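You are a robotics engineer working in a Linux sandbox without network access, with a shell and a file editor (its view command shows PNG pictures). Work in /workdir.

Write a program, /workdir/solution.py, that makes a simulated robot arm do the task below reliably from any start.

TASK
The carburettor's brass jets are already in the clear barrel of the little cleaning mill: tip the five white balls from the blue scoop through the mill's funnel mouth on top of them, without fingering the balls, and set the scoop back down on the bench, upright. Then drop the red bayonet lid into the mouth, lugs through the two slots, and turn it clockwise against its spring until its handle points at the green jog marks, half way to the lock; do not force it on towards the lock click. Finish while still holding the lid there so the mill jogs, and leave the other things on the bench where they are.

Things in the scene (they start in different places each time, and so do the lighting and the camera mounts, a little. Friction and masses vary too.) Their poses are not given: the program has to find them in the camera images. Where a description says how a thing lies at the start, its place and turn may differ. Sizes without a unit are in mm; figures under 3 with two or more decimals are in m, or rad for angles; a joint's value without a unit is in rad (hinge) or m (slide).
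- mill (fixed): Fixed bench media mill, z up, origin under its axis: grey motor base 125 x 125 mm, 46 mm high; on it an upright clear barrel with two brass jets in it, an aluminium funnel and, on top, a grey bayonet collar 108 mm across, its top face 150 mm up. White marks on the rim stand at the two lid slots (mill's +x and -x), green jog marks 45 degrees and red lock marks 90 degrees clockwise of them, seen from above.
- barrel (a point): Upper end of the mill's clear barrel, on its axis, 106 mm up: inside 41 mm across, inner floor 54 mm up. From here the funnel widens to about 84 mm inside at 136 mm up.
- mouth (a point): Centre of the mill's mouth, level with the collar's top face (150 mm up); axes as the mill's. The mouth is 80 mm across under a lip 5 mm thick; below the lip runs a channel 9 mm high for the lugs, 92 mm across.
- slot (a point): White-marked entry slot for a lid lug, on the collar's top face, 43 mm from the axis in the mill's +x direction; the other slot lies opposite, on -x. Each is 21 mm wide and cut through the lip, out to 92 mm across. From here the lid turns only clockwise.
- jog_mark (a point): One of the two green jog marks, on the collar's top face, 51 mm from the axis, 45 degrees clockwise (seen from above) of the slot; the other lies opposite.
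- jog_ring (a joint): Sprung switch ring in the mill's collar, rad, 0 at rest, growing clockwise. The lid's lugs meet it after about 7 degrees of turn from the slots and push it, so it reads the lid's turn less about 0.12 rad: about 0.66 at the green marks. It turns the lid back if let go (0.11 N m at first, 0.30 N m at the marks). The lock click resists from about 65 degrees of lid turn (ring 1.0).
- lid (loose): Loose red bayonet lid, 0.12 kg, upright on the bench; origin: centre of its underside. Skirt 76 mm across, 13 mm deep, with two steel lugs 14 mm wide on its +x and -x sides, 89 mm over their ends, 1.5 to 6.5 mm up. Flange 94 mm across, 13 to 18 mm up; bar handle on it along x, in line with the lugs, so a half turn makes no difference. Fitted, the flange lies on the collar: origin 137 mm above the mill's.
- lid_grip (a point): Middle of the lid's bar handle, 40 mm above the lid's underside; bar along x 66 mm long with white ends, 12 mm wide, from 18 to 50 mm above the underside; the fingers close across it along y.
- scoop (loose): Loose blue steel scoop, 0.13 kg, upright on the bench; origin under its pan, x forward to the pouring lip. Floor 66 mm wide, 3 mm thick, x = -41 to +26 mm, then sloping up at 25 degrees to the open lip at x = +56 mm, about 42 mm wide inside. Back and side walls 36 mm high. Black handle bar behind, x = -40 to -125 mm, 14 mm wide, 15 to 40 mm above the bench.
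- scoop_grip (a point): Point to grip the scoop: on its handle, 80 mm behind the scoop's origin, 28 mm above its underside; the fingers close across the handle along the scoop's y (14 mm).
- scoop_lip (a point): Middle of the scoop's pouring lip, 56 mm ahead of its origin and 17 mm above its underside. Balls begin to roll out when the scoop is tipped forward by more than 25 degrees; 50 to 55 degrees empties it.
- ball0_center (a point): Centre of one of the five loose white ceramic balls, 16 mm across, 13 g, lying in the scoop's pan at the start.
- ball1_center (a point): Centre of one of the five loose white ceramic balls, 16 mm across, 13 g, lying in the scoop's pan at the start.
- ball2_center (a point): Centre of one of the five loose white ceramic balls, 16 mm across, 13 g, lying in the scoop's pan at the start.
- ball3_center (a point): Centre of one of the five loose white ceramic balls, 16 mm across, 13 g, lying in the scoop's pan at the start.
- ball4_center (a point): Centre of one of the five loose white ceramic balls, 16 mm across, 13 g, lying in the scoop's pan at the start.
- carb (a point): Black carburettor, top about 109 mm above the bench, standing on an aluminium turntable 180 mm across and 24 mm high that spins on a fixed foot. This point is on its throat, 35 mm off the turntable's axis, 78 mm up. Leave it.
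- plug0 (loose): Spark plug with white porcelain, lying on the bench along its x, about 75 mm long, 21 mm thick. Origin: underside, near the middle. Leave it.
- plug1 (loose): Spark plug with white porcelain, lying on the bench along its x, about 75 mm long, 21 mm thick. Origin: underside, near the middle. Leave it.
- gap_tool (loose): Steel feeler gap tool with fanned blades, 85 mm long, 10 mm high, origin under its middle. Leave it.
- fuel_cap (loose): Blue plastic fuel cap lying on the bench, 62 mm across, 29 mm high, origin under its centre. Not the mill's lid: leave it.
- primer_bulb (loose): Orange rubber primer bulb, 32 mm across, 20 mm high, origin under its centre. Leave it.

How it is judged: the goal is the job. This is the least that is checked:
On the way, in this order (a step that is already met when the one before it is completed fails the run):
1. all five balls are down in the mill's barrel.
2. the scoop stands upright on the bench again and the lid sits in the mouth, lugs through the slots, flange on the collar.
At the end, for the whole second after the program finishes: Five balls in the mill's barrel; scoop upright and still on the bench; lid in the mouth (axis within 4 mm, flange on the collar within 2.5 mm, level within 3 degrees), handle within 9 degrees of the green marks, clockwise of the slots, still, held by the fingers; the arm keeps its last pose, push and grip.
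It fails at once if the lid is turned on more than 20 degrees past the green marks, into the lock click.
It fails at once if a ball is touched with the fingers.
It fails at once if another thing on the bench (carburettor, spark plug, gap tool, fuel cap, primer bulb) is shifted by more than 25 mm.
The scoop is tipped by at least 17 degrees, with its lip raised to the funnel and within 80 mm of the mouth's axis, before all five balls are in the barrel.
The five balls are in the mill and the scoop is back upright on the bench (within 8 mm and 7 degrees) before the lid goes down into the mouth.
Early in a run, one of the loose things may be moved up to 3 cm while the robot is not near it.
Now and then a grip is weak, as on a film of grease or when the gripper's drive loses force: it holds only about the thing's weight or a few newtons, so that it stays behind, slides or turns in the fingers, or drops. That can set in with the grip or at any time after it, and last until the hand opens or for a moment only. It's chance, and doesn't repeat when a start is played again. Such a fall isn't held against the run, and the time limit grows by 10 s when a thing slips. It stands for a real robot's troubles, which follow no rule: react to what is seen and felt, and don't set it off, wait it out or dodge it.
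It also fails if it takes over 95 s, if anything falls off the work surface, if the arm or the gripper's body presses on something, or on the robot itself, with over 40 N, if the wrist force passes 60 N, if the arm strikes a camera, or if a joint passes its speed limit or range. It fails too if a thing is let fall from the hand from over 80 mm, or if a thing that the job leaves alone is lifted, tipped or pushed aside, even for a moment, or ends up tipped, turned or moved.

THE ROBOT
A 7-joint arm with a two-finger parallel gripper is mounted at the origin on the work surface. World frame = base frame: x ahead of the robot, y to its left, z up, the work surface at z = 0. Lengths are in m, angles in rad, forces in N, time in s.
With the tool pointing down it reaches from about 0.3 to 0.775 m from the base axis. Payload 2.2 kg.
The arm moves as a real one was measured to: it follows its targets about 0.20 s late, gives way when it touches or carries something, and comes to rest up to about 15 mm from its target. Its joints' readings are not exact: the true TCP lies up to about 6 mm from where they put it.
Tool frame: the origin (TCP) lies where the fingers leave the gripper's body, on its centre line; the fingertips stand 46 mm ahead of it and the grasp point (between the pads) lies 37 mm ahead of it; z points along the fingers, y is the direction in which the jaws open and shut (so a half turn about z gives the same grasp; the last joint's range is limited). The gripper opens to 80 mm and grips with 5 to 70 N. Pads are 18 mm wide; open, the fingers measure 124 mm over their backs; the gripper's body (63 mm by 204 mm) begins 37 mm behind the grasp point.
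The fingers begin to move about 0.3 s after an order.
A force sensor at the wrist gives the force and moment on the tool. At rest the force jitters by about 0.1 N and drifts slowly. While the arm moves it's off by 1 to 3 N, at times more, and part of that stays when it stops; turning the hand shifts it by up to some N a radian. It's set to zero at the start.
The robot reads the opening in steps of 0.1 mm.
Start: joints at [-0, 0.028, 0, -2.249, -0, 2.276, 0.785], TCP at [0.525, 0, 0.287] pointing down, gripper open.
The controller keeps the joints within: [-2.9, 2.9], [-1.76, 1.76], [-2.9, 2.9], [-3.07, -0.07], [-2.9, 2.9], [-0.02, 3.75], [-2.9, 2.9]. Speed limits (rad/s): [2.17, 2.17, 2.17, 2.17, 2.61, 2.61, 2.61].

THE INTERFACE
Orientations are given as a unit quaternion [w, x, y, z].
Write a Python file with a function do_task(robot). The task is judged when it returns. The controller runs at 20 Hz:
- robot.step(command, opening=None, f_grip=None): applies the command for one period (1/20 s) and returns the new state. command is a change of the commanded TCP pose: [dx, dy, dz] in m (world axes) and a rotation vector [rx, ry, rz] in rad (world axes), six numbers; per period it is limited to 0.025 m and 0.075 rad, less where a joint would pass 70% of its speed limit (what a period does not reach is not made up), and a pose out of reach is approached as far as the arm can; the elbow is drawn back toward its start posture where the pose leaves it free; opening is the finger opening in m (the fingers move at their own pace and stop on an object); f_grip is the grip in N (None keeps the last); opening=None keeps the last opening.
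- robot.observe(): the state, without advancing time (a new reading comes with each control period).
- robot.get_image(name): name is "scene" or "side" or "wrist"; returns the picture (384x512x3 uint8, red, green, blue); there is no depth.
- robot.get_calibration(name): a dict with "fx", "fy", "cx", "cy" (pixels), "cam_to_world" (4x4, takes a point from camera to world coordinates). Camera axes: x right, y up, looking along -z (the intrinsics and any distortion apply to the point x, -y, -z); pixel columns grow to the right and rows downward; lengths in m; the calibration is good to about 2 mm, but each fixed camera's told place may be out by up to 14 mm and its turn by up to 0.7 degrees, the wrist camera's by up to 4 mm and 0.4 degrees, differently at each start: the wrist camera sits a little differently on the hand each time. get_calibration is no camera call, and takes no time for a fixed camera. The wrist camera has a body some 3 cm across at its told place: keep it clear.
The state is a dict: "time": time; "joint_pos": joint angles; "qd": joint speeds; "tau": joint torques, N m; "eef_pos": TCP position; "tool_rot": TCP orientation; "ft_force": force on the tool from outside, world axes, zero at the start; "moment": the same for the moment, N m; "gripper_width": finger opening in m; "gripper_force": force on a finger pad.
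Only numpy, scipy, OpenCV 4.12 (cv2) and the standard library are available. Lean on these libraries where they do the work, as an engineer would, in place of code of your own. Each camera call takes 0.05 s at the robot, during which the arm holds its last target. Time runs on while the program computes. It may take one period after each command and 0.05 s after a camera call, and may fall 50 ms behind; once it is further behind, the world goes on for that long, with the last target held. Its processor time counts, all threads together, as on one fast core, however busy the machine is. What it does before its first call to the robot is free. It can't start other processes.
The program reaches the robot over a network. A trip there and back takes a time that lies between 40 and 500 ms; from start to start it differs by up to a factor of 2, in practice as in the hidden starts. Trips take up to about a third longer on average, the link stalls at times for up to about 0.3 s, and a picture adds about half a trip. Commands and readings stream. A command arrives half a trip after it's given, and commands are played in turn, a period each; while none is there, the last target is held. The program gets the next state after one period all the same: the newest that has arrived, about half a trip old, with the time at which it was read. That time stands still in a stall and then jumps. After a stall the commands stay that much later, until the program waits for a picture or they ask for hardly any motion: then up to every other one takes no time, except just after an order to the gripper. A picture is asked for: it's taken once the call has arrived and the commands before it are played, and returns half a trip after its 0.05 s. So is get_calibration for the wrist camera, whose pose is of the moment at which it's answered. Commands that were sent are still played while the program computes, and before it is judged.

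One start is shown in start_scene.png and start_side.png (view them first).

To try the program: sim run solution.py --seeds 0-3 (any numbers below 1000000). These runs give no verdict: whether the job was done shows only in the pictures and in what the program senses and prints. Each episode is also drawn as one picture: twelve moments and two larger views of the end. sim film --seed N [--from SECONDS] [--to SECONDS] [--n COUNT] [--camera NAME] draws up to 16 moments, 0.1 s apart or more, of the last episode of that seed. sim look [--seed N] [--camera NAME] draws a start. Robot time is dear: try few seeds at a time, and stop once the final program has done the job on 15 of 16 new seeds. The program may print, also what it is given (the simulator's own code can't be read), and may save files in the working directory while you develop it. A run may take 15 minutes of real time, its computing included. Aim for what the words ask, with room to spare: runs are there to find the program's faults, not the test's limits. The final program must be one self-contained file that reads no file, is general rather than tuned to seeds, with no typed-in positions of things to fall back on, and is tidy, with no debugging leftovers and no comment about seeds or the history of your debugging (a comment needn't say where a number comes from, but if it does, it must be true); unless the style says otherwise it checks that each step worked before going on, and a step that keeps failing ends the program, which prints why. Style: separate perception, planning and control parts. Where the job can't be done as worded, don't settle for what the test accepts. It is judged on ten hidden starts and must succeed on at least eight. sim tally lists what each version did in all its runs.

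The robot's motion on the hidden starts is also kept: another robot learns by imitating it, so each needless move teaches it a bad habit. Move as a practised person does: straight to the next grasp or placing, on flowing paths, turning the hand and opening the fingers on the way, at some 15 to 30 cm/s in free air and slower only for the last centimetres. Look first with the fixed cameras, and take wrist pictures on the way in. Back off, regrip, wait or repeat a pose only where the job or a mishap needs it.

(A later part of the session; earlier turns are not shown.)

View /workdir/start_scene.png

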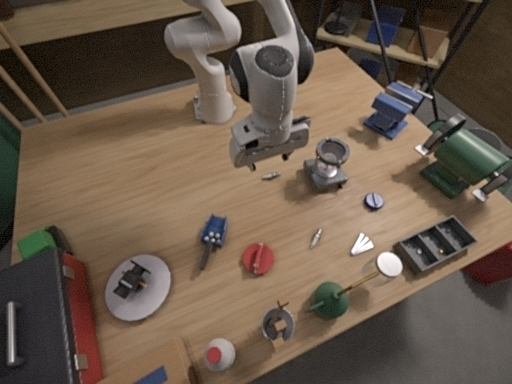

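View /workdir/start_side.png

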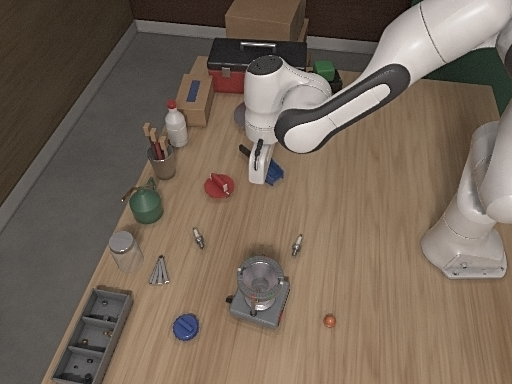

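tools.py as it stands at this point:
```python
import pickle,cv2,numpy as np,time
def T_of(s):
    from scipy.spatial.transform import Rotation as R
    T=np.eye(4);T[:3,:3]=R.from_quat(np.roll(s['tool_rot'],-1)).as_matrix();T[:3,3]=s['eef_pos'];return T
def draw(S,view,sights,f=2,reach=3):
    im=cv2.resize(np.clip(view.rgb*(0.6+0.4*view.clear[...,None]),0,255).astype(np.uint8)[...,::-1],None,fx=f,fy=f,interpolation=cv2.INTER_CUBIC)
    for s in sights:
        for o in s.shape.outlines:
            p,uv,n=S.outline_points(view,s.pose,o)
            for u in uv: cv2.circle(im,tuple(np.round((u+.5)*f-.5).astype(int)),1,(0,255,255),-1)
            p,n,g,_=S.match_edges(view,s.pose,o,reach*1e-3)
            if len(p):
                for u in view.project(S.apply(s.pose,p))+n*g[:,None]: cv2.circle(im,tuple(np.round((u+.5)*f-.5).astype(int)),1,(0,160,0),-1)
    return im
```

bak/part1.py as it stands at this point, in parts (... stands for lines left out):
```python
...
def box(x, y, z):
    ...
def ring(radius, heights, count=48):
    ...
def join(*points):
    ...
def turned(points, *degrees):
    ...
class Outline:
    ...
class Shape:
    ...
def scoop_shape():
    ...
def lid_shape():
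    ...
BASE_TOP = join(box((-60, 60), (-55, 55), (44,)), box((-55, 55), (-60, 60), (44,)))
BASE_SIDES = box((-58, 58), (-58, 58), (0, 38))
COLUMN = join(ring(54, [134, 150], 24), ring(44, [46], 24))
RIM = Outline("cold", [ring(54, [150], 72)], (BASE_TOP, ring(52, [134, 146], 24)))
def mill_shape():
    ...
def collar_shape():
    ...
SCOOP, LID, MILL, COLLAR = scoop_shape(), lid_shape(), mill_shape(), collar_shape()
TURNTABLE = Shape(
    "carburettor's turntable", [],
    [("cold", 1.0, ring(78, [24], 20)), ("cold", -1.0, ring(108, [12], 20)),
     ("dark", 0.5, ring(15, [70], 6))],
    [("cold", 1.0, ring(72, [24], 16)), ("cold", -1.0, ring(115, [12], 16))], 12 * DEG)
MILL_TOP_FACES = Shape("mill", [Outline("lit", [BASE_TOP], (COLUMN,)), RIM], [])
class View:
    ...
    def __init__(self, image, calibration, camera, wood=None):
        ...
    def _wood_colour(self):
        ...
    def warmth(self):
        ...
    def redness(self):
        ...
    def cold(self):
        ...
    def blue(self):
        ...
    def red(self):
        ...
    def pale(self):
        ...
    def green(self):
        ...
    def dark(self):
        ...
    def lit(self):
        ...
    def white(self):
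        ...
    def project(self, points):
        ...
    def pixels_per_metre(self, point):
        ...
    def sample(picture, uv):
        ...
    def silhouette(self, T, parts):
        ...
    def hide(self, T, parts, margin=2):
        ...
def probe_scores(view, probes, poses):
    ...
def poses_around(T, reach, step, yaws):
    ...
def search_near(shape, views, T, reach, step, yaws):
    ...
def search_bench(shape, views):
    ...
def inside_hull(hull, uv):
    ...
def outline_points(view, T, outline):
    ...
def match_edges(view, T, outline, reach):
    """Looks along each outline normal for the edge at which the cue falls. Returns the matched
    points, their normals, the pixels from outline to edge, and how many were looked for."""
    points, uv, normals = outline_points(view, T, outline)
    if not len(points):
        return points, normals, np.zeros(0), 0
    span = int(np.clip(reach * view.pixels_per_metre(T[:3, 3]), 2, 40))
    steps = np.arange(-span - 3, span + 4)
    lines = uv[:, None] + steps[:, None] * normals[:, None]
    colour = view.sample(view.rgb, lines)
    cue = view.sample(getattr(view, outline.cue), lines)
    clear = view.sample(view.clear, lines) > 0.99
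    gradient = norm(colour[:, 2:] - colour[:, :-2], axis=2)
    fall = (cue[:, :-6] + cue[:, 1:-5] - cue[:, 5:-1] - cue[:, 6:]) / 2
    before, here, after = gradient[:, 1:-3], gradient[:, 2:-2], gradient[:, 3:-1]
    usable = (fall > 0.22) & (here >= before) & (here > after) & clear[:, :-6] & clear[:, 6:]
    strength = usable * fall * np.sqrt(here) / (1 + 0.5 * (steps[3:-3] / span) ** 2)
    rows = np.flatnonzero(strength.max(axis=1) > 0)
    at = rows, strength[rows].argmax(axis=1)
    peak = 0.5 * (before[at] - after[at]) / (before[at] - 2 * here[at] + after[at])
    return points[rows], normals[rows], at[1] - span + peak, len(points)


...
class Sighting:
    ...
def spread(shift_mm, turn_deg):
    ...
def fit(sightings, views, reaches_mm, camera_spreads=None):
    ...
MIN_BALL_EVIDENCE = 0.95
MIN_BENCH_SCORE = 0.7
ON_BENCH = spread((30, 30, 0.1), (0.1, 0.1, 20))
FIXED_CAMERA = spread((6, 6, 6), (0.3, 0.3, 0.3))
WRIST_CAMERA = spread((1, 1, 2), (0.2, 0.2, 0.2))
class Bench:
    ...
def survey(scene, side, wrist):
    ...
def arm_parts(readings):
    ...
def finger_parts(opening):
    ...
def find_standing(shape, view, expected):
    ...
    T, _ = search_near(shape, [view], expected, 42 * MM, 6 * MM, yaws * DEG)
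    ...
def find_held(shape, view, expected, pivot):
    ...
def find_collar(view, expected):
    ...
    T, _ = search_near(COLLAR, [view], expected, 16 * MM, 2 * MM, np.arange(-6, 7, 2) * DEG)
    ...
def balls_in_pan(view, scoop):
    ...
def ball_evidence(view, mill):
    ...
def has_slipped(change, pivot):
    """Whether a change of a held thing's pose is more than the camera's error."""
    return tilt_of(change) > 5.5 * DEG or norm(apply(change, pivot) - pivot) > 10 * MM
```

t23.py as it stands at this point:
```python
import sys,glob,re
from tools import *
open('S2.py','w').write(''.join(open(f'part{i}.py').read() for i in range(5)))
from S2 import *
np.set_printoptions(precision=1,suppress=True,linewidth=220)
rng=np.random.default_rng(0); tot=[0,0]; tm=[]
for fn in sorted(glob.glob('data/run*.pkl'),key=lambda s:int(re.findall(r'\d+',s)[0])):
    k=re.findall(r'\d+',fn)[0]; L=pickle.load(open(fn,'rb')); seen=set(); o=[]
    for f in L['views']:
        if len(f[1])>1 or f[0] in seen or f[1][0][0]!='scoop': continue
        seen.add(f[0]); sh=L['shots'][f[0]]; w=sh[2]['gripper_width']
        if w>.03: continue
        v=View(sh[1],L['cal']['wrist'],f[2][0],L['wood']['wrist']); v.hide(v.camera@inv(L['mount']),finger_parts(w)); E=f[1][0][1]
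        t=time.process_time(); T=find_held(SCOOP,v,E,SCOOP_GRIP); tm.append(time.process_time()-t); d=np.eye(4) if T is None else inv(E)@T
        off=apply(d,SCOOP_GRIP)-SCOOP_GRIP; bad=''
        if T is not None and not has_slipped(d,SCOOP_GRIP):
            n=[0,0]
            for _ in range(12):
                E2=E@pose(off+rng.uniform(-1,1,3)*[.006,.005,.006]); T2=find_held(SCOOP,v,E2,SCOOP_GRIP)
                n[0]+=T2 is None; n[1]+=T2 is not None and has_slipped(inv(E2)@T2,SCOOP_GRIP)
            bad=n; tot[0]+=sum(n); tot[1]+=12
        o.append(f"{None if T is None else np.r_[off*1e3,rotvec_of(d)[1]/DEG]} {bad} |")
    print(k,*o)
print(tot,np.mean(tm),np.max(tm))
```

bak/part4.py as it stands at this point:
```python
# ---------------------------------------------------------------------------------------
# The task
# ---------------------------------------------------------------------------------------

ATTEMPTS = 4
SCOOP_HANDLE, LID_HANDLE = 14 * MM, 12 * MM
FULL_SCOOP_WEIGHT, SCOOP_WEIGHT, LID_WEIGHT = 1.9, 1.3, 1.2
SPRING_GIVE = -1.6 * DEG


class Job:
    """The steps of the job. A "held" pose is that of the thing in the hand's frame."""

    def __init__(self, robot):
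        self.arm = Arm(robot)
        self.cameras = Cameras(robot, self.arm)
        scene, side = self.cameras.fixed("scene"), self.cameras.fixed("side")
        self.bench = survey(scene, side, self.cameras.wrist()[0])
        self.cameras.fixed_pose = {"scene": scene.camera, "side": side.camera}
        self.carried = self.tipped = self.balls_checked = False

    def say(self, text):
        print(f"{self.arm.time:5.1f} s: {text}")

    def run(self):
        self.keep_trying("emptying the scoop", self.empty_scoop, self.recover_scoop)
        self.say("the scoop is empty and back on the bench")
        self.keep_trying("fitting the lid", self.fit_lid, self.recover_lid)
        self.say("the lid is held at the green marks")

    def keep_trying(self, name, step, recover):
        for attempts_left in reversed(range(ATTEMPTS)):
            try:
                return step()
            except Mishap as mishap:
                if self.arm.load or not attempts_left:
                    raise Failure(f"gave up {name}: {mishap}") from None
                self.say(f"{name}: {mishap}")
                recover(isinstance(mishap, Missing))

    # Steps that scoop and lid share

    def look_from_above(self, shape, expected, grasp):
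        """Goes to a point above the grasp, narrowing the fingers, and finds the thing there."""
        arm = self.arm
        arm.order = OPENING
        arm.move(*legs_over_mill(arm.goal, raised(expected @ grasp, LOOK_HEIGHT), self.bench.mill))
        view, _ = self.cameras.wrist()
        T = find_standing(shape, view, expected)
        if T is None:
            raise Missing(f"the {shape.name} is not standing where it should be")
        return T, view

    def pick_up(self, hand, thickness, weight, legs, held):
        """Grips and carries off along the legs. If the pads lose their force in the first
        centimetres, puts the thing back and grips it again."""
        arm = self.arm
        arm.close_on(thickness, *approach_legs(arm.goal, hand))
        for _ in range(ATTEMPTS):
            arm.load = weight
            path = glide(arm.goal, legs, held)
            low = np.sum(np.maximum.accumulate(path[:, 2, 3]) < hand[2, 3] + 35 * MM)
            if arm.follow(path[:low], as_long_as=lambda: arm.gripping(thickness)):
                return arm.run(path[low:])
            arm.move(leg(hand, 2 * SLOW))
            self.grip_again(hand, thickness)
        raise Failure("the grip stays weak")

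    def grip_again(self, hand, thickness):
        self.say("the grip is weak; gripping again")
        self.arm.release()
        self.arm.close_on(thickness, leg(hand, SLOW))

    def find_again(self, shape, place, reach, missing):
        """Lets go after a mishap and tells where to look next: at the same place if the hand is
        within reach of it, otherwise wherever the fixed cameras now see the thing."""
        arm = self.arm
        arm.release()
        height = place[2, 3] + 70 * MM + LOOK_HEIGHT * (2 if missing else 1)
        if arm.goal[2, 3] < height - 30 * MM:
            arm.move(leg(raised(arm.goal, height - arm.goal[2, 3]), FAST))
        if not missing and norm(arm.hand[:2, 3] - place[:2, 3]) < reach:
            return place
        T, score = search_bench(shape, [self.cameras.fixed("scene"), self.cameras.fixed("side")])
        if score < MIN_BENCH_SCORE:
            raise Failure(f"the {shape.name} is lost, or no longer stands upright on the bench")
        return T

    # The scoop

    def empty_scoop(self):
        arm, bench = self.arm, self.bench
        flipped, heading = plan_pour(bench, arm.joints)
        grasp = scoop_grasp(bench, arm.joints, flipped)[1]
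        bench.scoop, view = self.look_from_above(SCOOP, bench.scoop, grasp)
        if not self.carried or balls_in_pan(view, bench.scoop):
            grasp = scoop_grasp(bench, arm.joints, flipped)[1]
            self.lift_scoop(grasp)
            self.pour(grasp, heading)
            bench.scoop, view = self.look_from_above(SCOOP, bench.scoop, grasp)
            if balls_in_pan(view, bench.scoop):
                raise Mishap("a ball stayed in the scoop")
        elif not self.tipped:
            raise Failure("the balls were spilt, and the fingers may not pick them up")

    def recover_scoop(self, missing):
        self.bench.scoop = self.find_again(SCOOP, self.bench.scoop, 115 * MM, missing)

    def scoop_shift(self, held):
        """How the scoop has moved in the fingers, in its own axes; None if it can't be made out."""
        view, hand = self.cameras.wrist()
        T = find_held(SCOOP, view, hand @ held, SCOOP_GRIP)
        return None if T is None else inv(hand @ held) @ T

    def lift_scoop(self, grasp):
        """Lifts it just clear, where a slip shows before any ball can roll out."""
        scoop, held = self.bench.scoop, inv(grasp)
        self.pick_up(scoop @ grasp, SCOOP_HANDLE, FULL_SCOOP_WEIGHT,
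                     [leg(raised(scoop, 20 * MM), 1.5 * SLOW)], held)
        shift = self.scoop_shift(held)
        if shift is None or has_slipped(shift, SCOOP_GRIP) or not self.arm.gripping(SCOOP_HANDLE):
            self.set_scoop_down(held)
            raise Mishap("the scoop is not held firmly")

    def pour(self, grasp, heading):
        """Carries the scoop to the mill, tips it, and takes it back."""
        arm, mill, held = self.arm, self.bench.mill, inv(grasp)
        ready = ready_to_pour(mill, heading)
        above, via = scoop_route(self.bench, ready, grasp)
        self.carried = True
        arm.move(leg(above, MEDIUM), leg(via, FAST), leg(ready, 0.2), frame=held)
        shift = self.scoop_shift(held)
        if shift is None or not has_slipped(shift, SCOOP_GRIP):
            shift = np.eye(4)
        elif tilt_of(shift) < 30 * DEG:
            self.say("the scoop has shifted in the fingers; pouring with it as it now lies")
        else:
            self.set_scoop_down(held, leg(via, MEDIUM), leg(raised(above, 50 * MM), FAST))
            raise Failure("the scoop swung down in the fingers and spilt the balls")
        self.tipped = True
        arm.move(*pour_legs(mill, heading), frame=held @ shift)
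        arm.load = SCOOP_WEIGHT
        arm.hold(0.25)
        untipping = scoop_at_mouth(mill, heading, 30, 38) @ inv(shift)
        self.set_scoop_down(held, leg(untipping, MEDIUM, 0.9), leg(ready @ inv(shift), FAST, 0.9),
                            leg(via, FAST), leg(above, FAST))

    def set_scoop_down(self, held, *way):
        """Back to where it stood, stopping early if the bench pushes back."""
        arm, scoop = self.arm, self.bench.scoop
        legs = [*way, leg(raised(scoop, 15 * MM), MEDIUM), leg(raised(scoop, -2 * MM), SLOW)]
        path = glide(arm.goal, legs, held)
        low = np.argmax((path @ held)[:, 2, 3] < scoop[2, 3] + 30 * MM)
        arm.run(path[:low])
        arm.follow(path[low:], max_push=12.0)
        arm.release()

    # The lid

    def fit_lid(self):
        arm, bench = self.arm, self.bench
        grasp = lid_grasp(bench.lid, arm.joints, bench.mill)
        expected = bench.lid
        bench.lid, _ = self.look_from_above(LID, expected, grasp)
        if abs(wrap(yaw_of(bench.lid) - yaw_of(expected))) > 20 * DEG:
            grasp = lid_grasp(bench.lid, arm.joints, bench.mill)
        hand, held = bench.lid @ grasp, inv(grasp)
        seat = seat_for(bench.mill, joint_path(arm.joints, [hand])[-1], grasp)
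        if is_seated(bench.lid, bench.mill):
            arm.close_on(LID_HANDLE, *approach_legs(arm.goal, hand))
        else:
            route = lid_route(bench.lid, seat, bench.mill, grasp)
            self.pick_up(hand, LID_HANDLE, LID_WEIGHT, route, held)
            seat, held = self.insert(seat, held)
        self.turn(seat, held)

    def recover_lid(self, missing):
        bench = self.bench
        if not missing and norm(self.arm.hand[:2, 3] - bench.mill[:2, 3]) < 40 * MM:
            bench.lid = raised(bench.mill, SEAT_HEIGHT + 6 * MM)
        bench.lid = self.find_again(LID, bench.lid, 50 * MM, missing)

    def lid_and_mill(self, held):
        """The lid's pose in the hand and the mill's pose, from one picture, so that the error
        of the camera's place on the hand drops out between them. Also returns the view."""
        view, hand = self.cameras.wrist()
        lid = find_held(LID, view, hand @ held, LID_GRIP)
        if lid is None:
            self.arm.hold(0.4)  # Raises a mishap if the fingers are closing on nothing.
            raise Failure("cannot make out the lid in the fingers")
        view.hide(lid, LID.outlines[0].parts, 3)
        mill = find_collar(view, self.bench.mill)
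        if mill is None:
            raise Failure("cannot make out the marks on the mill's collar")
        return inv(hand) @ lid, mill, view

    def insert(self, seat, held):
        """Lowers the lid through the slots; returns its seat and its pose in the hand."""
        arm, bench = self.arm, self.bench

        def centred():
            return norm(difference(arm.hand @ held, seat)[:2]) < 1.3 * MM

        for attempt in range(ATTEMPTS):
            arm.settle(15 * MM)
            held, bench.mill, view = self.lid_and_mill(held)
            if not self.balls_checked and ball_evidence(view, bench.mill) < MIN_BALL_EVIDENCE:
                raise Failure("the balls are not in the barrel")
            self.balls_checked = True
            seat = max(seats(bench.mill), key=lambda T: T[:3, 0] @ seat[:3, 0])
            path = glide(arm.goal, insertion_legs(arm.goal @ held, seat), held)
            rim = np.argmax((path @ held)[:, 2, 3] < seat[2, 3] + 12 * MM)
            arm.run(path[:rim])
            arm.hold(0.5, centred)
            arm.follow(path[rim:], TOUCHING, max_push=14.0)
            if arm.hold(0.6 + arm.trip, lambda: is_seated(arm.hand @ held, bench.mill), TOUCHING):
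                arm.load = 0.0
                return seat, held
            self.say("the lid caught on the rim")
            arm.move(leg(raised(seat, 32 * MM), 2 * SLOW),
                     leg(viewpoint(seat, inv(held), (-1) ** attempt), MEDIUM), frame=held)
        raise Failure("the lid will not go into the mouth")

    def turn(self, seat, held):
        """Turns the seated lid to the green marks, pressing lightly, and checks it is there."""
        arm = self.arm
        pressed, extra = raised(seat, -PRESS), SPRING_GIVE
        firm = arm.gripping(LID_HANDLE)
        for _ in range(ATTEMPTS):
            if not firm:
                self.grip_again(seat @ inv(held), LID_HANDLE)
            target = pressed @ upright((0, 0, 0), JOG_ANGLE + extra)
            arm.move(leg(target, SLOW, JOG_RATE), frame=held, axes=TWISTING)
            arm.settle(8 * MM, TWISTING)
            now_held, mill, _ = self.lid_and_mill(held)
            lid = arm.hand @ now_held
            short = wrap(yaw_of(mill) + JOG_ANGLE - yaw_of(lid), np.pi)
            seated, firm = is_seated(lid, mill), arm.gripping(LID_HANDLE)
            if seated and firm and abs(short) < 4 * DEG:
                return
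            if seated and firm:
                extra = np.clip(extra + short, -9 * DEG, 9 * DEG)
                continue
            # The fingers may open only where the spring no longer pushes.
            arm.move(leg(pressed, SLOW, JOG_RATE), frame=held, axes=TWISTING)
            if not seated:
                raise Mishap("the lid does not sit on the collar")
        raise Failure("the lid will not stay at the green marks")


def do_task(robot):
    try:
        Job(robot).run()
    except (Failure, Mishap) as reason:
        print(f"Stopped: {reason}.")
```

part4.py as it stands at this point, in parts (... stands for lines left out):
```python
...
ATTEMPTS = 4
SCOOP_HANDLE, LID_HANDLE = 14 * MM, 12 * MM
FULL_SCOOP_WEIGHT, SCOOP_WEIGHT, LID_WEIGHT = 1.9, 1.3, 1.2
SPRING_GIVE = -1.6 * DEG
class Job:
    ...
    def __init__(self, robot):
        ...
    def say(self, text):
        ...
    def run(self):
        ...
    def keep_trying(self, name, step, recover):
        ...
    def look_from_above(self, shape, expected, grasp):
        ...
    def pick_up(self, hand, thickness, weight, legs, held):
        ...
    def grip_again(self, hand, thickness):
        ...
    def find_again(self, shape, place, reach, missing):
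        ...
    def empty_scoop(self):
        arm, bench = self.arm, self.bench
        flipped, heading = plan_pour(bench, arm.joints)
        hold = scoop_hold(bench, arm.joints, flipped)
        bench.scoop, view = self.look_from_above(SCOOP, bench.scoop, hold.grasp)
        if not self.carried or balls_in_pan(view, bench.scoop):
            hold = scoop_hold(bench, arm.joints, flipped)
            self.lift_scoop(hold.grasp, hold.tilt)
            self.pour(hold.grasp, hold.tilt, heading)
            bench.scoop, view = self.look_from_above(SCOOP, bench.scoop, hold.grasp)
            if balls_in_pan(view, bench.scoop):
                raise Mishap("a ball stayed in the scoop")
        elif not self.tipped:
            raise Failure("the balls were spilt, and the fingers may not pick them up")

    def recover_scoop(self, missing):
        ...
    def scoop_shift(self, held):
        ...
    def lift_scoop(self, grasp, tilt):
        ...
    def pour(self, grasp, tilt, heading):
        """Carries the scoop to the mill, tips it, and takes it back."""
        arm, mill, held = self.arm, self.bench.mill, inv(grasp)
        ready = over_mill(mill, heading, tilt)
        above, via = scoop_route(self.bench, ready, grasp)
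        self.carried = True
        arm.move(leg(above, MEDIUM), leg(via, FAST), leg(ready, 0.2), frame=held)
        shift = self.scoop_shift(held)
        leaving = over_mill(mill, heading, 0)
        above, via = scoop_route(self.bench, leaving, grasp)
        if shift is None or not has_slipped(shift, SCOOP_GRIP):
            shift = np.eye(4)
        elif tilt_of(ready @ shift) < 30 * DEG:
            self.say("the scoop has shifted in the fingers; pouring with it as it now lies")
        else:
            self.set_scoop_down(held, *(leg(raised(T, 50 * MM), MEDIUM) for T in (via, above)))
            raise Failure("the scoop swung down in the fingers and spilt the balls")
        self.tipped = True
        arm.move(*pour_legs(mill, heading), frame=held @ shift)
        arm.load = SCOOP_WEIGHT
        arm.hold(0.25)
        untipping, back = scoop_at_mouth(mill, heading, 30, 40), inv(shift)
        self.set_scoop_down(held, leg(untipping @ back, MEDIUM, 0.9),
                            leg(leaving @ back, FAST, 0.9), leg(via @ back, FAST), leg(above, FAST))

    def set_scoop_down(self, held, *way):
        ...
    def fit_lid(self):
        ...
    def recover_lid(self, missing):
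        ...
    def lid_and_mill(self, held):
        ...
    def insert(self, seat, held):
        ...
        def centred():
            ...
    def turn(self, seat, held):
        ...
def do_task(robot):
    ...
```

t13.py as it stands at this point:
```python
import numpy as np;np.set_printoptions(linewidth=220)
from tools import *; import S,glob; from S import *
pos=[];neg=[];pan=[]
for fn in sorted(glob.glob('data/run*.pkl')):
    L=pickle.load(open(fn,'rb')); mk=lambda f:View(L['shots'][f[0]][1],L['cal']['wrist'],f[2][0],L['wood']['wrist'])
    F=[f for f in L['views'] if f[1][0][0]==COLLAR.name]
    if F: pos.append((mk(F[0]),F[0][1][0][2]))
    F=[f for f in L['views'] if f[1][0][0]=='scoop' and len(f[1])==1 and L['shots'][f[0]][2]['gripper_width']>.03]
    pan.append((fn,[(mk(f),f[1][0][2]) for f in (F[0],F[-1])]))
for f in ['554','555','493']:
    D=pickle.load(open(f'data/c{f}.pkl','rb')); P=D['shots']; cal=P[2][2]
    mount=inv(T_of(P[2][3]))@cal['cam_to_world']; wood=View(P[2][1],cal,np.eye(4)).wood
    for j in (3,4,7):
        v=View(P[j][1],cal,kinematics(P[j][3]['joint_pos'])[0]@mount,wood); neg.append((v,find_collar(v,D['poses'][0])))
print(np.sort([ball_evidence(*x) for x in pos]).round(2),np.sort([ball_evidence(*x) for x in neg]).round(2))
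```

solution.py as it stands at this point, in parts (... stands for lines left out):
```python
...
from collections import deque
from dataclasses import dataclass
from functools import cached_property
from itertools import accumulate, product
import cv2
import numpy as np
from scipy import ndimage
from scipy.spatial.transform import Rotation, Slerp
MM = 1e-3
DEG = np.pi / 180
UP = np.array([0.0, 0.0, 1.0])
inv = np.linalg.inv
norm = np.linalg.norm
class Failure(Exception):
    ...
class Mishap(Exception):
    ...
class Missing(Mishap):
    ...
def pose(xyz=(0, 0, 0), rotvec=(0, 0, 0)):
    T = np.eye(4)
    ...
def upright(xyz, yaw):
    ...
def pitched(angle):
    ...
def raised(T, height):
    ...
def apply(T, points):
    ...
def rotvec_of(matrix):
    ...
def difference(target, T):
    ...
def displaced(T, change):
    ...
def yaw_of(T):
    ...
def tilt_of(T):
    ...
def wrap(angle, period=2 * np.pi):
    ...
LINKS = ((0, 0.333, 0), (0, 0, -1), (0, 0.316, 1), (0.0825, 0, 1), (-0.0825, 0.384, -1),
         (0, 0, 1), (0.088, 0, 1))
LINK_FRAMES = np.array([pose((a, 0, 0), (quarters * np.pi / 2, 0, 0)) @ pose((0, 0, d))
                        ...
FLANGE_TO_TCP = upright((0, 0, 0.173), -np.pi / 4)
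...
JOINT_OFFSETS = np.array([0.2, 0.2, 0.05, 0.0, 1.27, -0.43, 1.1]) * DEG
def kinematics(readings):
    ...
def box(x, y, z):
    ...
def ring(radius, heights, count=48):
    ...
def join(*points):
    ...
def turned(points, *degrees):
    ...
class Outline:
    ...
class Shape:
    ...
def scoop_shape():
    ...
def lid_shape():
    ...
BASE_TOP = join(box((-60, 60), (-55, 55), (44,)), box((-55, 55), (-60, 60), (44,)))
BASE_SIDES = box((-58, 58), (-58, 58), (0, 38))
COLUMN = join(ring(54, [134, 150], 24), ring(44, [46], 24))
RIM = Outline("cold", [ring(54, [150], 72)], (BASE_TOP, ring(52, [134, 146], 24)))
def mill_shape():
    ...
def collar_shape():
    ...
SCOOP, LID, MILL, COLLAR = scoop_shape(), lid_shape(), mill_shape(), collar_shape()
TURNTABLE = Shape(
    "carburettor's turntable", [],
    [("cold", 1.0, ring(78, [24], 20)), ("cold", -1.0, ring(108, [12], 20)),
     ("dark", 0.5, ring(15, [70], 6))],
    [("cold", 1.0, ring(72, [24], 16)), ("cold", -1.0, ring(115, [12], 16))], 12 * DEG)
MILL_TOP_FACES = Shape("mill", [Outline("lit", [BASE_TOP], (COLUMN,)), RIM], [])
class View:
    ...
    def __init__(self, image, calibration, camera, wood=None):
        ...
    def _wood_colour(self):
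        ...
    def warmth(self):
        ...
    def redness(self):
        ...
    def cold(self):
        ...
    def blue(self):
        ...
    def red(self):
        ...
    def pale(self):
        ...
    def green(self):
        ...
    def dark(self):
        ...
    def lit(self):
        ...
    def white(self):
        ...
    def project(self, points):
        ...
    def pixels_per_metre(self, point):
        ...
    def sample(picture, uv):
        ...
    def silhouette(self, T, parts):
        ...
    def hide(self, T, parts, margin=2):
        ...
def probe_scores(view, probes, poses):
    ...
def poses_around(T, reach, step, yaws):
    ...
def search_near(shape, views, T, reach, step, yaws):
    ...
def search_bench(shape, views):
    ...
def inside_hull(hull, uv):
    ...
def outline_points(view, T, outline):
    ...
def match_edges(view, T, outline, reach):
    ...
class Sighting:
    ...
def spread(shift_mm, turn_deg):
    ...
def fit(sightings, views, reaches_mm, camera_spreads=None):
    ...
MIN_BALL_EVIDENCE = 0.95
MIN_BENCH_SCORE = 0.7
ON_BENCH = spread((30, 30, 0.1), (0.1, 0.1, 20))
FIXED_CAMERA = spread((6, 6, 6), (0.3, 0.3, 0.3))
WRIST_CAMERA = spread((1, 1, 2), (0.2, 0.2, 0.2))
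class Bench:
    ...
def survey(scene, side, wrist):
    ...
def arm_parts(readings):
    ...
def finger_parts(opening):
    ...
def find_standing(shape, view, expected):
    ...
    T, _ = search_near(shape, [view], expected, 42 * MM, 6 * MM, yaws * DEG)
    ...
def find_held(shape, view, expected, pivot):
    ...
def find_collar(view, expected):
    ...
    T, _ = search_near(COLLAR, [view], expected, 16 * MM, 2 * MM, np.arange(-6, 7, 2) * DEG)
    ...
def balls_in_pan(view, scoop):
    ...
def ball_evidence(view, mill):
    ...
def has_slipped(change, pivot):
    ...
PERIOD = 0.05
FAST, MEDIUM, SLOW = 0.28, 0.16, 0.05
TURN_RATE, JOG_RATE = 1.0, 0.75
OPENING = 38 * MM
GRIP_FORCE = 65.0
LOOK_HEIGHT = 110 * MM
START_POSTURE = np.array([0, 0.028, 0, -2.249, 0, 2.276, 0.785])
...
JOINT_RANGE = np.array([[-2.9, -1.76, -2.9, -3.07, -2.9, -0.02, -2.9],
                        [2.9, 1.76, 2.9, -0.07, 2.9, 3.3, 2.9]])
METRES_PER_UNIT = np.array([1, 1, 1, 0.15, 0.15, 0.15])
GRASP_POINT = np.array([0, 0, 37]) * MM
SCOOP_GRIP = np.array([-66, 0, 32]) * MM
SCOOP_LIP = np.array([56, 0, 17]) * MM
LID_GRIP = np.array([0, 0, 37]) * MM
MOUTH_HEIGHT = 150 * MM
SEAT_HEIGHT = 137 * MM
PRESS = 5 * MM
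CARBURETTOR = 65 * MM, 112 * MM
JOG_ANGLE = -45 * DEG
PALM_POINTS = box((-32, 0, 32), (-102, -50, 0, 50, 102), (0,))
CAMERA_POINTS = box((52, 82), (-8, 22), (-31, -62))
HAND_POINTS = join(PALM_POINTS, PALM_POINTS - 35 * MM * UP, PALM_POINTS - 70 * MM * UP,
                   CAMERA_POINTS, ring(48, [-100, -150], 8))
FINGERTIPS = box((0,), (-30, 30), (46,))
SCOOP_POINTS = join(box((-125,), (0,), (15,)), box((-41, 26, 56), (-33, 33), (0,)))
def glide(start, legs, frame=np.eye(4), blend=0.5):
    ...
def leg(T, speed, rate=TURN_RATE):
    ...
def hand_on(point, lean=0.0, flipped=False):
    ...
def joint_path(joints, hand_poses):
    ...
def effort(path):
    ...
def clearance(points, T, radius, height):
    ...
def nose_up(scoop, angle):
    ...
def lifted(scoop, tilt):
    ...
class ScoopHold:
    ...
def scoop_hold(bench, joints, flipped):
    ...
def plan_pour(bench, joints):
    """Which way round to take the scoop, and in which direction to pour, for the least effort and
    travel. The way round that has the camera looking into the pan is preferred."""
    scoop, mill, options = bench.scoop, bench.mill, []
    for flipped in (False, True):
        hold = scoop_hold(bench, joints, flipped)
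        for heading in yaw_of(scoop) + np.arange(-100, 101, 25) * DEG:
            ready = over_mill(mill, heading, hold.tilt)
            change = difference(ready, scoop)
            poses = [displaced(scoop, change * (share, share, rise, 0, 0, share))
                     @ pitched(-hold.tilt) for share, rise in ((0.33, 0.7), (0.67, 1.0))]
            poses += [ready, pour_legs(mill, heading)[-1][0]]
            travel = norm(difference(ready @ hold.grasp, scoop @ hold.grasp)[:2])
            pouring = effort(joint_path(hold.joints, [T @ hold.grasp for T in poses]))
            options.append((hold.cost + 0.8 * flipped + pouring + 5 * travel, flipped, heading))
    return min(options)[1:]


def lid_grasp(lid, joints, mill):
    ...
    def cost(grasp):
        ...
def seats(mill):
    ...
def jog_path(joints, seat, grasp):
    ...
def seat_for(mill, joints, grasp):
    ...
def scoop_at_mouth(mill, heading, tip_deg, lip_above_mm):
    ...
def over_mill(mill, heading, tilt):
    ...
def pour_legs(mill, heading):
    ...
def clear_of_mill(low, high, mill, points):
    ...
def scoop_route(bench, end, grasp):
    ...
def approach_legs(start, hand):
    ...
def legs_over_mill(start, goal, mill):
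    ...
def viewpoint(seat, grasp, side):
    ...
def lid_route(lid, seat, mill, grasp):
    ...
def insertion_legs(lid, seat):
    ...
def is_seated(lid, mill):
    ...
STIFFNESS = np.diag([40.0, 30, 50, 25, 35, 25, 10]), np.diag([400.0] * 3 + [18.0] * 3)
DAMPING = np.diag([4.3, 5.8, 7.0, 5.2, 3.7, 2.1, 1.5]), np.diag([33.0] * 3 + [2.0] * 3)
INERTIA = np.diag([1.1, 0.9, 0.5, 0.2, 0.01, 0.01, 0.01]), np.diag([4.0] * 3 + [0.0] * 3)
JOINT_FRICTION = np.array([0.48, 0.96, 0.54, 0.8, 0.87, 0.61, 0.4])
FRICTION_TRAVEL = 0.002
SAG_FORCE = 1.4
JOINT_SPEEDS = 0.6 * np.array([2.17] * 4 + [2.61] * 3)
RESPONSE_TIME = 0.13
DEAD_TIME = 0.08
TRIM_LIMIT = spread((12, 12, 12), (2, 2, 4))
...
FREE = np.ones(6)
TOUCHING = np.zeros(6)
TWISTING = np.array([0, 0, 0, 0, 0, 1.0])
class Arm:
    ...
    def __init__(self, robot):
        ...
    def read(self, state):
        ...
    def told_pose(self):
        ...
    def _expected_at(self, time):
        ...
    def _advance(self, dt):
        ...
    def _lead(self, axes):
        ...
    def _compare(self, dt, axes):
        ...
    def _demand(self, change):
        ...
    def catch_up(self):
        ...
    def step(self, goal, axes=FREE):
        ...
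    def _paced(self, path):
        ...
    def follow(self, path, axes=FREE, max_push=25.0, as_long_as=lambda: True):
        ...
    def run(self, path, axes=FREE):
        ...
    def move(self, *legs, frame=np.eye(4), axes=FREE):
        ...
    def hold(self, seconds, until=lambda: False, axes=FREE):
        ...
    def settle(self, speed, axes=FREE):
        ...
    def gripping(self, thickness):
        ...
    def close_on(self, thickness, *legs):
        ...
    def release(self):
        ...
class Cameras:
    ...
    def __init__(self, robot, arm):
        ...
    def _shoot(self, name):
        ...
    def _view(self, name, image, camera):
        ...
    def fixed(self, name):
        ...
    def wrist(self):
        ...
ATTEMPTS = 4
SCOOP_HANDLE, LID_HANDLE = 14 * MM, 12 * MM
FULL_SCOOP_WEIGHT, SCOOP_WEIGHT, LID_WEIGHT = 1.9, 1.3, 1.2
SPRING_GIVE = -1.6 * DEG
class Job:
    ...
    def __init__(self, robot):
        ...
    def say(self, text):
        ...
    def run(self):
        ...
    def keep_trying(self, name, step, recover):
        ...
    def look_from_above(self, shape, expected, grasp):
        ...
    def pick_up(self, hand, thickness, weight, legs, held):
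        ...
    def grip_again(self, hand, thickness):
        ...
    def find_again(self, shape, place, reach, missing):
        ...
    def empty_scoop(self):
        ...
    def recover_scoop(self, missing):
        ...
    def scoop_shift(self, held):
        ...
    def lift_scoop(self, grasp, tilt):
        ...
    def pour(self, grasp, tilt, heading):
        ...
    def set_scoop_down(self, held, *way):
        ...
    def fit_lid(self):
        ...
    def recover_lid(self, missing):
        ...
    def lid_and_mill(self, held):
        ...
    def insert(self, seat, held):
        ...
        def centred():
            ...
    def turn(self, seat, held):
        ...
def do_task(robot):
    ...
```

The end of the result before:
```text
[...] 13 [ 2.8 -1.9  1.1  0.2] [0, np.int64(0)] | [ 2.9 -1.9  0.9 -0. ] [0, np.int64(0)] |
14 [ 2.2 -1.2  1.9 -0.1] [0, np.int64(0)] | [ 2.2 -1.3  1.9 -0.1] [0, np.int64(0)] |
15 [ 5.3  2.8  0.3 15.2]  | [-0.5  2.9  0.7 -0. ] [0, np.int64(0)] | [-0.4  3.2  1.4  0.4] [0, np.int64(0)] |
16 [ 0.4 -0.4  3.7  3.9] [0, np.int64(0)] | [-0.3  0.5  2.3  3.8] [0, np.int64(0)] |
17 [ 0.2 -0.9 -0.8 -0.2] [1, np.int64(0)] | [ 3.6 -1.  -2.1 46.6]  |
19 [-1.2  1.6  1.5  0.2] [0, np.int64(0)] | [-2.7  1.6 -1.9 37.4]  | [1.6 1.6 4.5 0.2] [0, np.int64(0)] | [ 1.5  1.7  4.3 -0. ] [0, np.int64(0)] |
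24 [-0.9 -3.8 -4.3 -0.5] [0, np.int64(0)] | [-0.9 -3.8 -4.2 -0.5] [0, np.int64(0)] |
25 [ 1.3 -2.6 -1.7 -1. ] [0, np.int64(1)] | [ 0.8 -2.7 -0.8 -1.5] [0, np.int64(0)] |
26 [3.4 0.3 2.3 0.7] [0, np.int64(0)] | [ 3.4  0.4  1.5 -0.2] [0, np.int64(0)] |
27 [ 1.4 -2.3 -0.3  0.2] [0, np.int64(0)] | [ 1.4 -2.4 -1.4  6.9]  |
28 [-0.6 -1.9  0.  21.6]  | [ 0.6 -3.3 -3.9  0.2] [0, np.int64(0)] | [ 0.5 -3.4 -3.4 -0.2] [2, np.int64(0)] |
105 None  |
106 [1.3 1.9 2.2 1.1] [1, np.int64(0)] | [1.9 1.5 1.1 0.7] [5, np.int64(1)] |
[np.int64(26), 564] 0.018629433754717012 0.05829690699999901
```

```bash
cd /workdir && python3 - <<'P'
s=open('part1.py').read()
old='''    span = int(np.clip(reach * view.pixels_per_metre(T[:3, 3]), 2, 40))
'''
new='''    span = int(np.clip(reach * view.pixels_per_metre(apply(T, points.mean(axis=0))), 2, 60))
'''
assert old in s; s=s.replace(old,new)
open('part1.py','w').write(s)
P
sed -i 's/n\[1\]+=T2 is not None and has_slipped(inv(E2)@T2,SCOOP_GRIP)/n[1]+=int(T2 is not None and has_slipped(inv(E2)@T2,SCOOP_GRIP))/' t23.py; python3 t23.py
```

```text
0 [-3.1  2.4 -0.9  0.2] [0, 0] | [-2.7  2.2 -1.8 -0.2] [0, 0] |
1 [-0.3  2.3  0.3  3.4] [0, 0] | [-0.3  2.4  0.3  3.4] [0, 0] |
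2 [-1.5 -0.9  0.   0.1] [0, 0] | [-1.5 -0.7  0.4  0.5] [0, 0] |
3 [-4.1  1.1  1.  -0.4] [0, 0] | [-3.6  1.2 -0.1  0.5] [0, 0] |
4 [ 0.5 -0.3 -1.1  1. ] [0, 0] | [ 0.5 -0.3 -1.3  0.8] [0, 0] |
5 [ 0.1 -0.9 -0.7  0.1] [0, 0] | [-0.1 -1.3 -0.6  0.5] [0, 0] |
6 [ 2.9 -1.5  1.9  0.4] [0, 0] | [ 3.  -1.5  1.4 -0.2] [0, 0] |
7 [ 1.3 -1.2 -1.3 -0.6] [0, 0] | [ 1.2 -0.8 -1.7  0.4] [0, 0] |
8 [ 0.8  1.3  8.2 -0.3] [0, 0] | [ 0.8  1.3  8.3 -0.2] [0, 0] |
9 [-2.7 -1.9  3.6 -0.5] [0, 0] | [-2.7 -2.   3.5 -0.7] [0, 0] |
11 [-3.3  1.9  0.2  0.2] [0, 0] | [-3.4  1.6  0.2 -0.5] [0, 0] |
12 [-1.3 -0.2  0.2  0. ] [0, 0] | [-1.3  0.   0.4  0.2] [0, 0] |
13 [ 2.8 -1.9  1.1  0.2] [0, 0] | [ 2.9 -1.9  0.9 -0.1] [0, 0] |
14 [ 2.2 -1.2  1.9 -0.1] [0, 0] | [ 2.2 -1.3  1.9 -0.1] [0, 0] |
15 [ 5.1  2.8  0.3 15. ]  | [-0.5  2.9  0.6 -0.1] [0, 0] | [-0.4  3.2  1.4  0.4] [0, 0] |
16 [ 0.4 -0.4  3.7  3.8] [0, 0] | [-0.3  0.5  2.3  3.9] [0, 0] |
17 [ 0.4 -0.9 -1.  -0.1] [0, 0] | [-4.  -3.1  4.7 44.5]  |
19 [-1.2  1.6  1.4  0.2] [0, 0] | [-2.7  1.5 -1.8 37.5]  | [1.6 1.6 4.5 0.2] [0, 0] | [ 1.5  1.7  4.3 -0. ] [0, 0] |
24 [-0.7 -3.9 -4.4 -0.4] [0, 0] | [-1.  -3.8 -4.  -0.7] [0, 0] |
25 [ 1.  -2.6 -1.4 -1.8] [0, 0] | [ 0.8 -2.7 -0.8 -1.5] [0, 0] |
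26 [3.4 0.2 2.3 0.6] [0, 0] | [ 3.4  0.4  1.6 -0.2] [0, 0] |
27 [ 1.4 -2.3 -0.3  0.2] [0, 0] | [ 1.4 -2.4 -1.4  6.9]  |
28 [ 0.3 -3.2 -4.9 16.9]  | [ 0.7 -3.3 -3.9  0.3] [0, 0] | [ 0.5 -3.4 -3.5  0.1] [0, 0] |
105 [-2.3  3.9  0.7  0.3] [0, 0] |
106 [1.5 1.8 1.7 1.4] [0, 1] | [2.  1.5 0.9 0.9] [0, 5] |
[6, 576] 0.017555242792452838 0.06820916000000032
```

```bash
cd /workdir && python3 - <<'P'
s=open('part1.py').read()
s=s.replace('norm(apply(change, pivot) - pivot) > 10 * MM','norm(apply(change, pivot) - pivot) > 12 * MM')
open('part1.py','w').write(s)
s=open('part4.py').read()
old=s[s.index('    def lift_scoop'):s.index('        ready = over_mill')]
new='''    def lift_scoop(self, hold):
        """Lifts it just clear, where a slip shows before any ball can roll out, and returns its
        pose in the hand as the camera sees it. An unclear picture is worth one new grip."""
        scoop, held = self.bench.scoop, inv(hold.grasp)
        self.pick_up(scoop @ hold.grasp, SCOOP_HANDLE, FULL_SCOOP_WEIGHT,
                     [leg(lifted(scoop, hold.tilt), 2 * SLOW)], held)
        shift = self.scoop_shift(held)
        slipped = not self.regripped if shift is None else has_slipped(shift, SCOOP_GRIP)
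        if slipped or not self.arm.gripping(SCOOP_HANDLE):
            self.regripped = True
            self.set_scoop_down(held)
            raise Mishap("the scoop is not held firmly")
        return held if shift is None else held @ shift

    def pour(self, hold, seen_held, heading):
        """Carries the scoop to the mill, tips it, and takes it back."""
        arm, mill, held = self.arm, self.bench.mill, inv(hold.grasp)
'''
s=s.replace(old,new)
s=s.replace('ready = over_mill(mill, heading, tilt)','ready = over_mill(mill, heading, hold.tilt)').replace('scoop_route(self.bench, ready, grasp)','scoop_route(self.bench, ready, hold.grasp)').replace('scoop_route(self.bench, leaving, grasp)','scoop_route(self.bench, leaving, hold.grasp)')
s=s.replace('''        shift = self.scoop_shift(held)
        leaving''','''        shift = self.scoop_shift(seen_held)
        leaving''')
s=s.replace('''            self.lift_scoop(hold.grasp, hold.tilt)
            self.pour(hold.grasp, hold.tilt, heading)
''','''            seen_held = self.lift_scoop(hold)
            self.pour(hold, seen_held, heading)
''').replace('self.carried = self.tipped = self.balls_checked = False','self.regripped = self.carried = self.tipped = self.balls_checked = False')
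open('part4.py','w').write(s)
P
cat part[0-4].py > S.py
cat > t24.py <<'P'
import glob,re
from tools import *; from S import *
import S
np.set_printoptions(precision=1,suppress=True,linewidth=220)
_f=S.fit; last=[]
def f2(sg,*a,**k): _f(sg,*a,**k); last[:]=[sg[0].support]
S.fit=f2
U=np.array([1e3]*3+[57]*3)
for fn in sorted(glob.glob('data/run*.pkl'),key=lambda s:int(re.findall(r'\d+',s)[0])):
    k=re.findall(r'\d+',fn)[0]; L=pickle.load(open(fn,'rb')); seen=set(); o=[]; first=None
    for f in L['views']:
        n=f[1][0][0]
        if len(f[1])>1 or (f[0],n) in seen: continue
        seen.add((f[0],n)); sh=L['shots'][f[0]]; w=sh[2]['gripper_width']
        v=View(sh[1],L['cal']['wrist'],f[2][0],L['wood']['wrist']); v.hide(v.camera@inv(L['mount']),finger_parts(w))
        if n=='lid' and w<.03: T=lid=find_held(LID,v,f[1][0][1],LID_GRIP); tag='H'
        elif n==COLLAR.name:
            v.hide(lid,LID.outlines[0].parts,3); T=find_collar(v,f[1][0][1]); tag='C'
            if first is None: first=T; tag='C(%.2f)'%ball_evidence(v,T)
        elif w>.03: T=find_standing(SCOOP if n=='scoop' else LID,v,f[1][0][2]); tag=n[0]
        else: continue
        d=None if T is None else difference(T,f[1][0][2])*U
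        o.append(f"{tag} "+('NONE' if T is None else '%.1f,%.1f,%.1f/%.2f'%(norm(d[:2]),d[2],wrap(d[5],180),last[0])))
    V=[View(L['shots'][i][1],L['cal'][n],L['cal'][n]['cam_to_world']) for i,n in enumerate(['scene','side','wrist'])]; q=L['shots'][2][2]['joint_pos']; H=kinematics(q)[0]; V[2].camera=H@L['mount']; V[2].hide(H,finger_parts(.08)); [v.hide(np.eye(4),arm_parts(q),3) for v in V[:2]]
    b=survey(*V); print(k,*o,'| mill',None if first is None else (b.mill[:2,3]-first[:2,3])*1e3)
P
python3 t24.py
```

```text
0 s 0.8,-0.1,0.1/0.89 s 0.4,-6.3,0.5/0.90 l 0.0,0.0,-0.1/0.93 H 0.0,0.0,-0.0/0.83 C(1.30) 0.0,-0.0,-0.0/0.77 H 0.2,0.1,-0.1/0.76 | mill [-1.3  2.8]
1 s 1.0,1.4,-0.2/0.81 s 0.6,-0.5,-0.2/0.84 l 0.0,-0.0,0.0/0.90 H 0.1,-0.0,0.0/0.88 C(1.83) 0.0,-0.0,0.0/0.83 H 0.1,0.0,0.0/0.93 C 0.1,-0.1,0.1/0.81 | mill [ 4.3 -1.7]
2 s 1.2,3.1,0.1/0.85 s 0.9,0.1,0.1/0.88 l 0.0,0.0,-0.0/0.78 H 0.1,-0.0,0.0/0.85 C(1.47) 0.0,-0.1,-0.0/0.73 H 0.0,0.0,0.0/0.72 C 0.0,0.0,0.0/0.81 | mill [ 2.2 -3.2]
3 s 0.5,-0.5,0.1/0.90 s 0.3,-3.9,0.4/0.91 l 0.1,-0.0,-0.0/0.88 H 0.0,-0.0,-0.0/0.84 C(1.68) 0.0,0.0,0.0/0.79 H 0.1,-0.1,0.0/0.79 C 0.1,-0.0,-0.1/0.72 | mill [1.2 3.3]
4 s 1.1,2.1,-0.0/0.85 s 0.8,1.0,-0.1/0.87 l 0.1,1.9,-0.1/0.87 H 0.1,-0.0,0.0/0.83 C(1.37) 0.0,0.0,0.0/0.77 H 0.1,0.0,-0.0/0.68 C 0.0,-0.0,-0.0/0.80 | mill [ 1.5 -0. ]
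5 s 1.4,1.2,-0.0/0.88 s 1.2,-3.9,-0.4/0.86 l 0.0,0.6,0.0/0.83 H 0.1,0.1,0.0/0.78 C(1.43) 0.0,0.0,-0.0/0.82 H 0.0,0.0,-0.0/0.82 | mill [ 8.1 -5.6]
6 s 1.1,0.3,-0.0/0.86 s 1.1,-3.4,-0.1/0.84 l 0.0,-0.3,0.0/0.83 H 0.0,-0.0,-0.0/0.87 C(1.88) 0.0,-0.0,0.0/0.80 H 0.0,0.0,0.0/0.80 C 0.1,0.0,0.0/0.74 | mill [-1.3  3.8]
7 s 0.8,-0.3,-0.2/0.91 s 0.4,-2.9,-0.1/0.86 l 0.0,-0.0,0.0/0.86 H 0.1,-0.1,0.1/0.79 C(1.55) 0.1,0.1,0.0/0.74 H 0.1,0.0,-0.0/0.82 C 0.0,-0.0,-0.0/0.73 | mill [-0.5  0.8]
8 s 0.8,5.8,0.3/0.82 s 0.3,-0.2,0.1/0.78 l 0.1,0.2,-0.1/0.90 H 0.0,-0.0,0.0/0.90 C(1.35) 0.0,0.0,-0.0/0.86 H 0.2,0.1,-0.0/0.79 C 0.1,-0.0,-0.0/0.76 | mill [0.6 0.2]
9 s 0.6,1.4,0.1/0.91 s 0.5,-0.9,0.1/0.89 l 0.1,-0.0,0.2/0.87 l 0.0,0.1,-0.0/0.87 l 0.0,-0.0,-0.0/0.93 H 0.0,-0.0,-0.0/0.84 C(1.75) 0.0,-0.1,0.1/0.77 H 0.0,0.0,-0.1/0.67 C 0.1,0.1,0.2/0.73 | mill [ 0.1 -3. ]
11 s 0.4,-0.6,0.1/0.95 s 0.7,-2.2,0.2/0.93 l 0.0,0.9,0.0/0.82 H 0.0,0.0,-0.0/0.89 C(1.63) 0.0,-0.0,0.0/0.84 H 0.1,0.0,0.0/0.85 C 0.0,-0.0,0.0/0.81 | mill [-4.  -5.7]
12 s 1.0,-0.0,-0.1/0.89 s 0.9,-4.8,-0.1/0.87 l 0.0,-0.2,-0.0/0.87 H 0.0,0.0,0.0/0.75 C(1.85) 0.0,0.0,0.0/0.83 H 0.1,-0.0,-0.0/0.81 C 0.0,0.0,-0.0/0.73 | mill [ 4.4 -2.1]
13 s 1.2,1.5,-0.0/0.87 s 1.2,-4.0,-0.0/0.88 l 0.0,0.0,0.0/0.85 H 0.1,-0.0,0.0/0.84 C(1.34) 0.0,-0.0,-0.0/0.69 H 0.0,-0.0,-0.1/0.72 C 0.2,-0.1,0.1/0.67 H 0.1,-0.0,-0.0/0.80 C 0.3,-0.1,0.1/0.70 | mill [ 2.6 -7.2]
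14 s 0.6,1.3,-0.0/0.90 s 0.4,-3.5,-0.0/0.90 l 0.0,-0.0,0.0/0.85 H 0.1,-0.1,0.0/0.81 C(1.34) 0.0,-0.0,-0.0/0.86 H 0.1,-0.0,-0.0/0.78 C 0.0,-0.0,-0.0/0.85 | mill [-1.4 -5.3]
15 s 1.1,0.8,-0.1/0.73 s 1.1,0.3,-0.1/0.80 s 1.6,-1.2,-0.2/0.81 l 0.0,-0.2,-0.0/0.92 l NONE l NONE l NONE | mill None
16 s 0.7,1.3,-0.0/0.72 s 0.7,3.1,-0.3/0.68 s 1.4,0.0,-0.6/0.64 l 0.0,0.1,-0.0/0.87 l 0.0,-0.0,-0.0/0.87 H 0.0,-0.0,0.0/0.90 C(1.50) 0.1,0.2,-0.1/0.84 H 1.8,-0.4,0.1/0.30 C 0.0,0.0,-0.1/0.75 H 0.2,0.1,0.0/0.74 C 0.2,0.1,0.3/0.64 | mill [ 2.9 -3.1]
17 s 0.1,-0.1,0.0/0.91 | mill None
19 s 1.2,0.9,-0.1/0.83 s 0.7,2.1,-0.0/0.90 s 1.0,0.7,-0.0/0.83 l 0.0,0.2,0.8/0.78 H 0.1,-0.0,0.0/0.86 C(0.67) 0.1,0.1,-0.0/0.80 | mill [3.2 0.1]
24 s 0.1,2.3,0.0/0.94 s 0.2,-0.1,0.0/0.89 l 0.0,0.1,-0.1/0.89 H 0.0,-0.0,-0.0/0.85 C(1.52) 0.0,-0.0,-0.0/0.82 H 0.1,-0.0,0.0/0.86 C 0.0,0.0,0.0/0.87 | mill [9.2 3.2]
25 s 0.1,-0.1,-0.0/0.97 s 0.2,-1.8,0.0/0.91 l 0.1,-0.0,0.1/0.89 H 0.1,-0.0,0.0/0.86 C(1.58) 0.0,-0.0,-0.0/0.76 H 0.0,-0.0,-0.0/0.78 C 0.1,0.1,0.3/0.64 | mill [ 0.2 -3.1]
26 s 0.0,1.7,-0.0/0.84 s 0.2,-1.3,0.0/0.90 l 0.0,0.0,0.0/0.88 H 0.2,-0.0,-0.0/0.84 C(1.45) 0.0,-0.0,0.0/0.83 H 0.0,0.0,-0.0/0.81 C 0.3,0.1,0.3/0.75 | mill [ 2.2 -1.1]
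27 s 0.2,-0.0,0.0/0.91 s 0.2,-0.8,0.0/0.90 l 0.1,0.5,-0.0/0.92 H 0.0,0.0,0.0/0.85 C(2.06) 0.1,-0.1,0.0/0.71 H 0.0,0.0,0.0/0.93 C 0.0,-0.0,-0.0/0.88 H 0.0,0.0,-0.0/0.90 C 0.0,-0.0,-0.0/0.83 | mill [ 2.7 -7.3]
28 s 0.4,2.0,-0.0/0.93 s 0.1,1.3,0.0/0.93 s 0.2,-0.2,0.0/0.93 l 0.1,0.6,0.1/0.93 H 0.1,-0.0,-0.0/0.85 C(1.83) 0.1,0.0,-0.0/0.73 H 0.1,-0.0,0.0/0.92 C 0.0,0.0,0.0/0.70 | mill [4.8 5.3]
105 s 0.2,0.0,-0.0/0.93 | mill None
106 s 0.1,-0.1,0.0/0.86 s 0.1,-2.6,-0.0/0.80 | mill None
```

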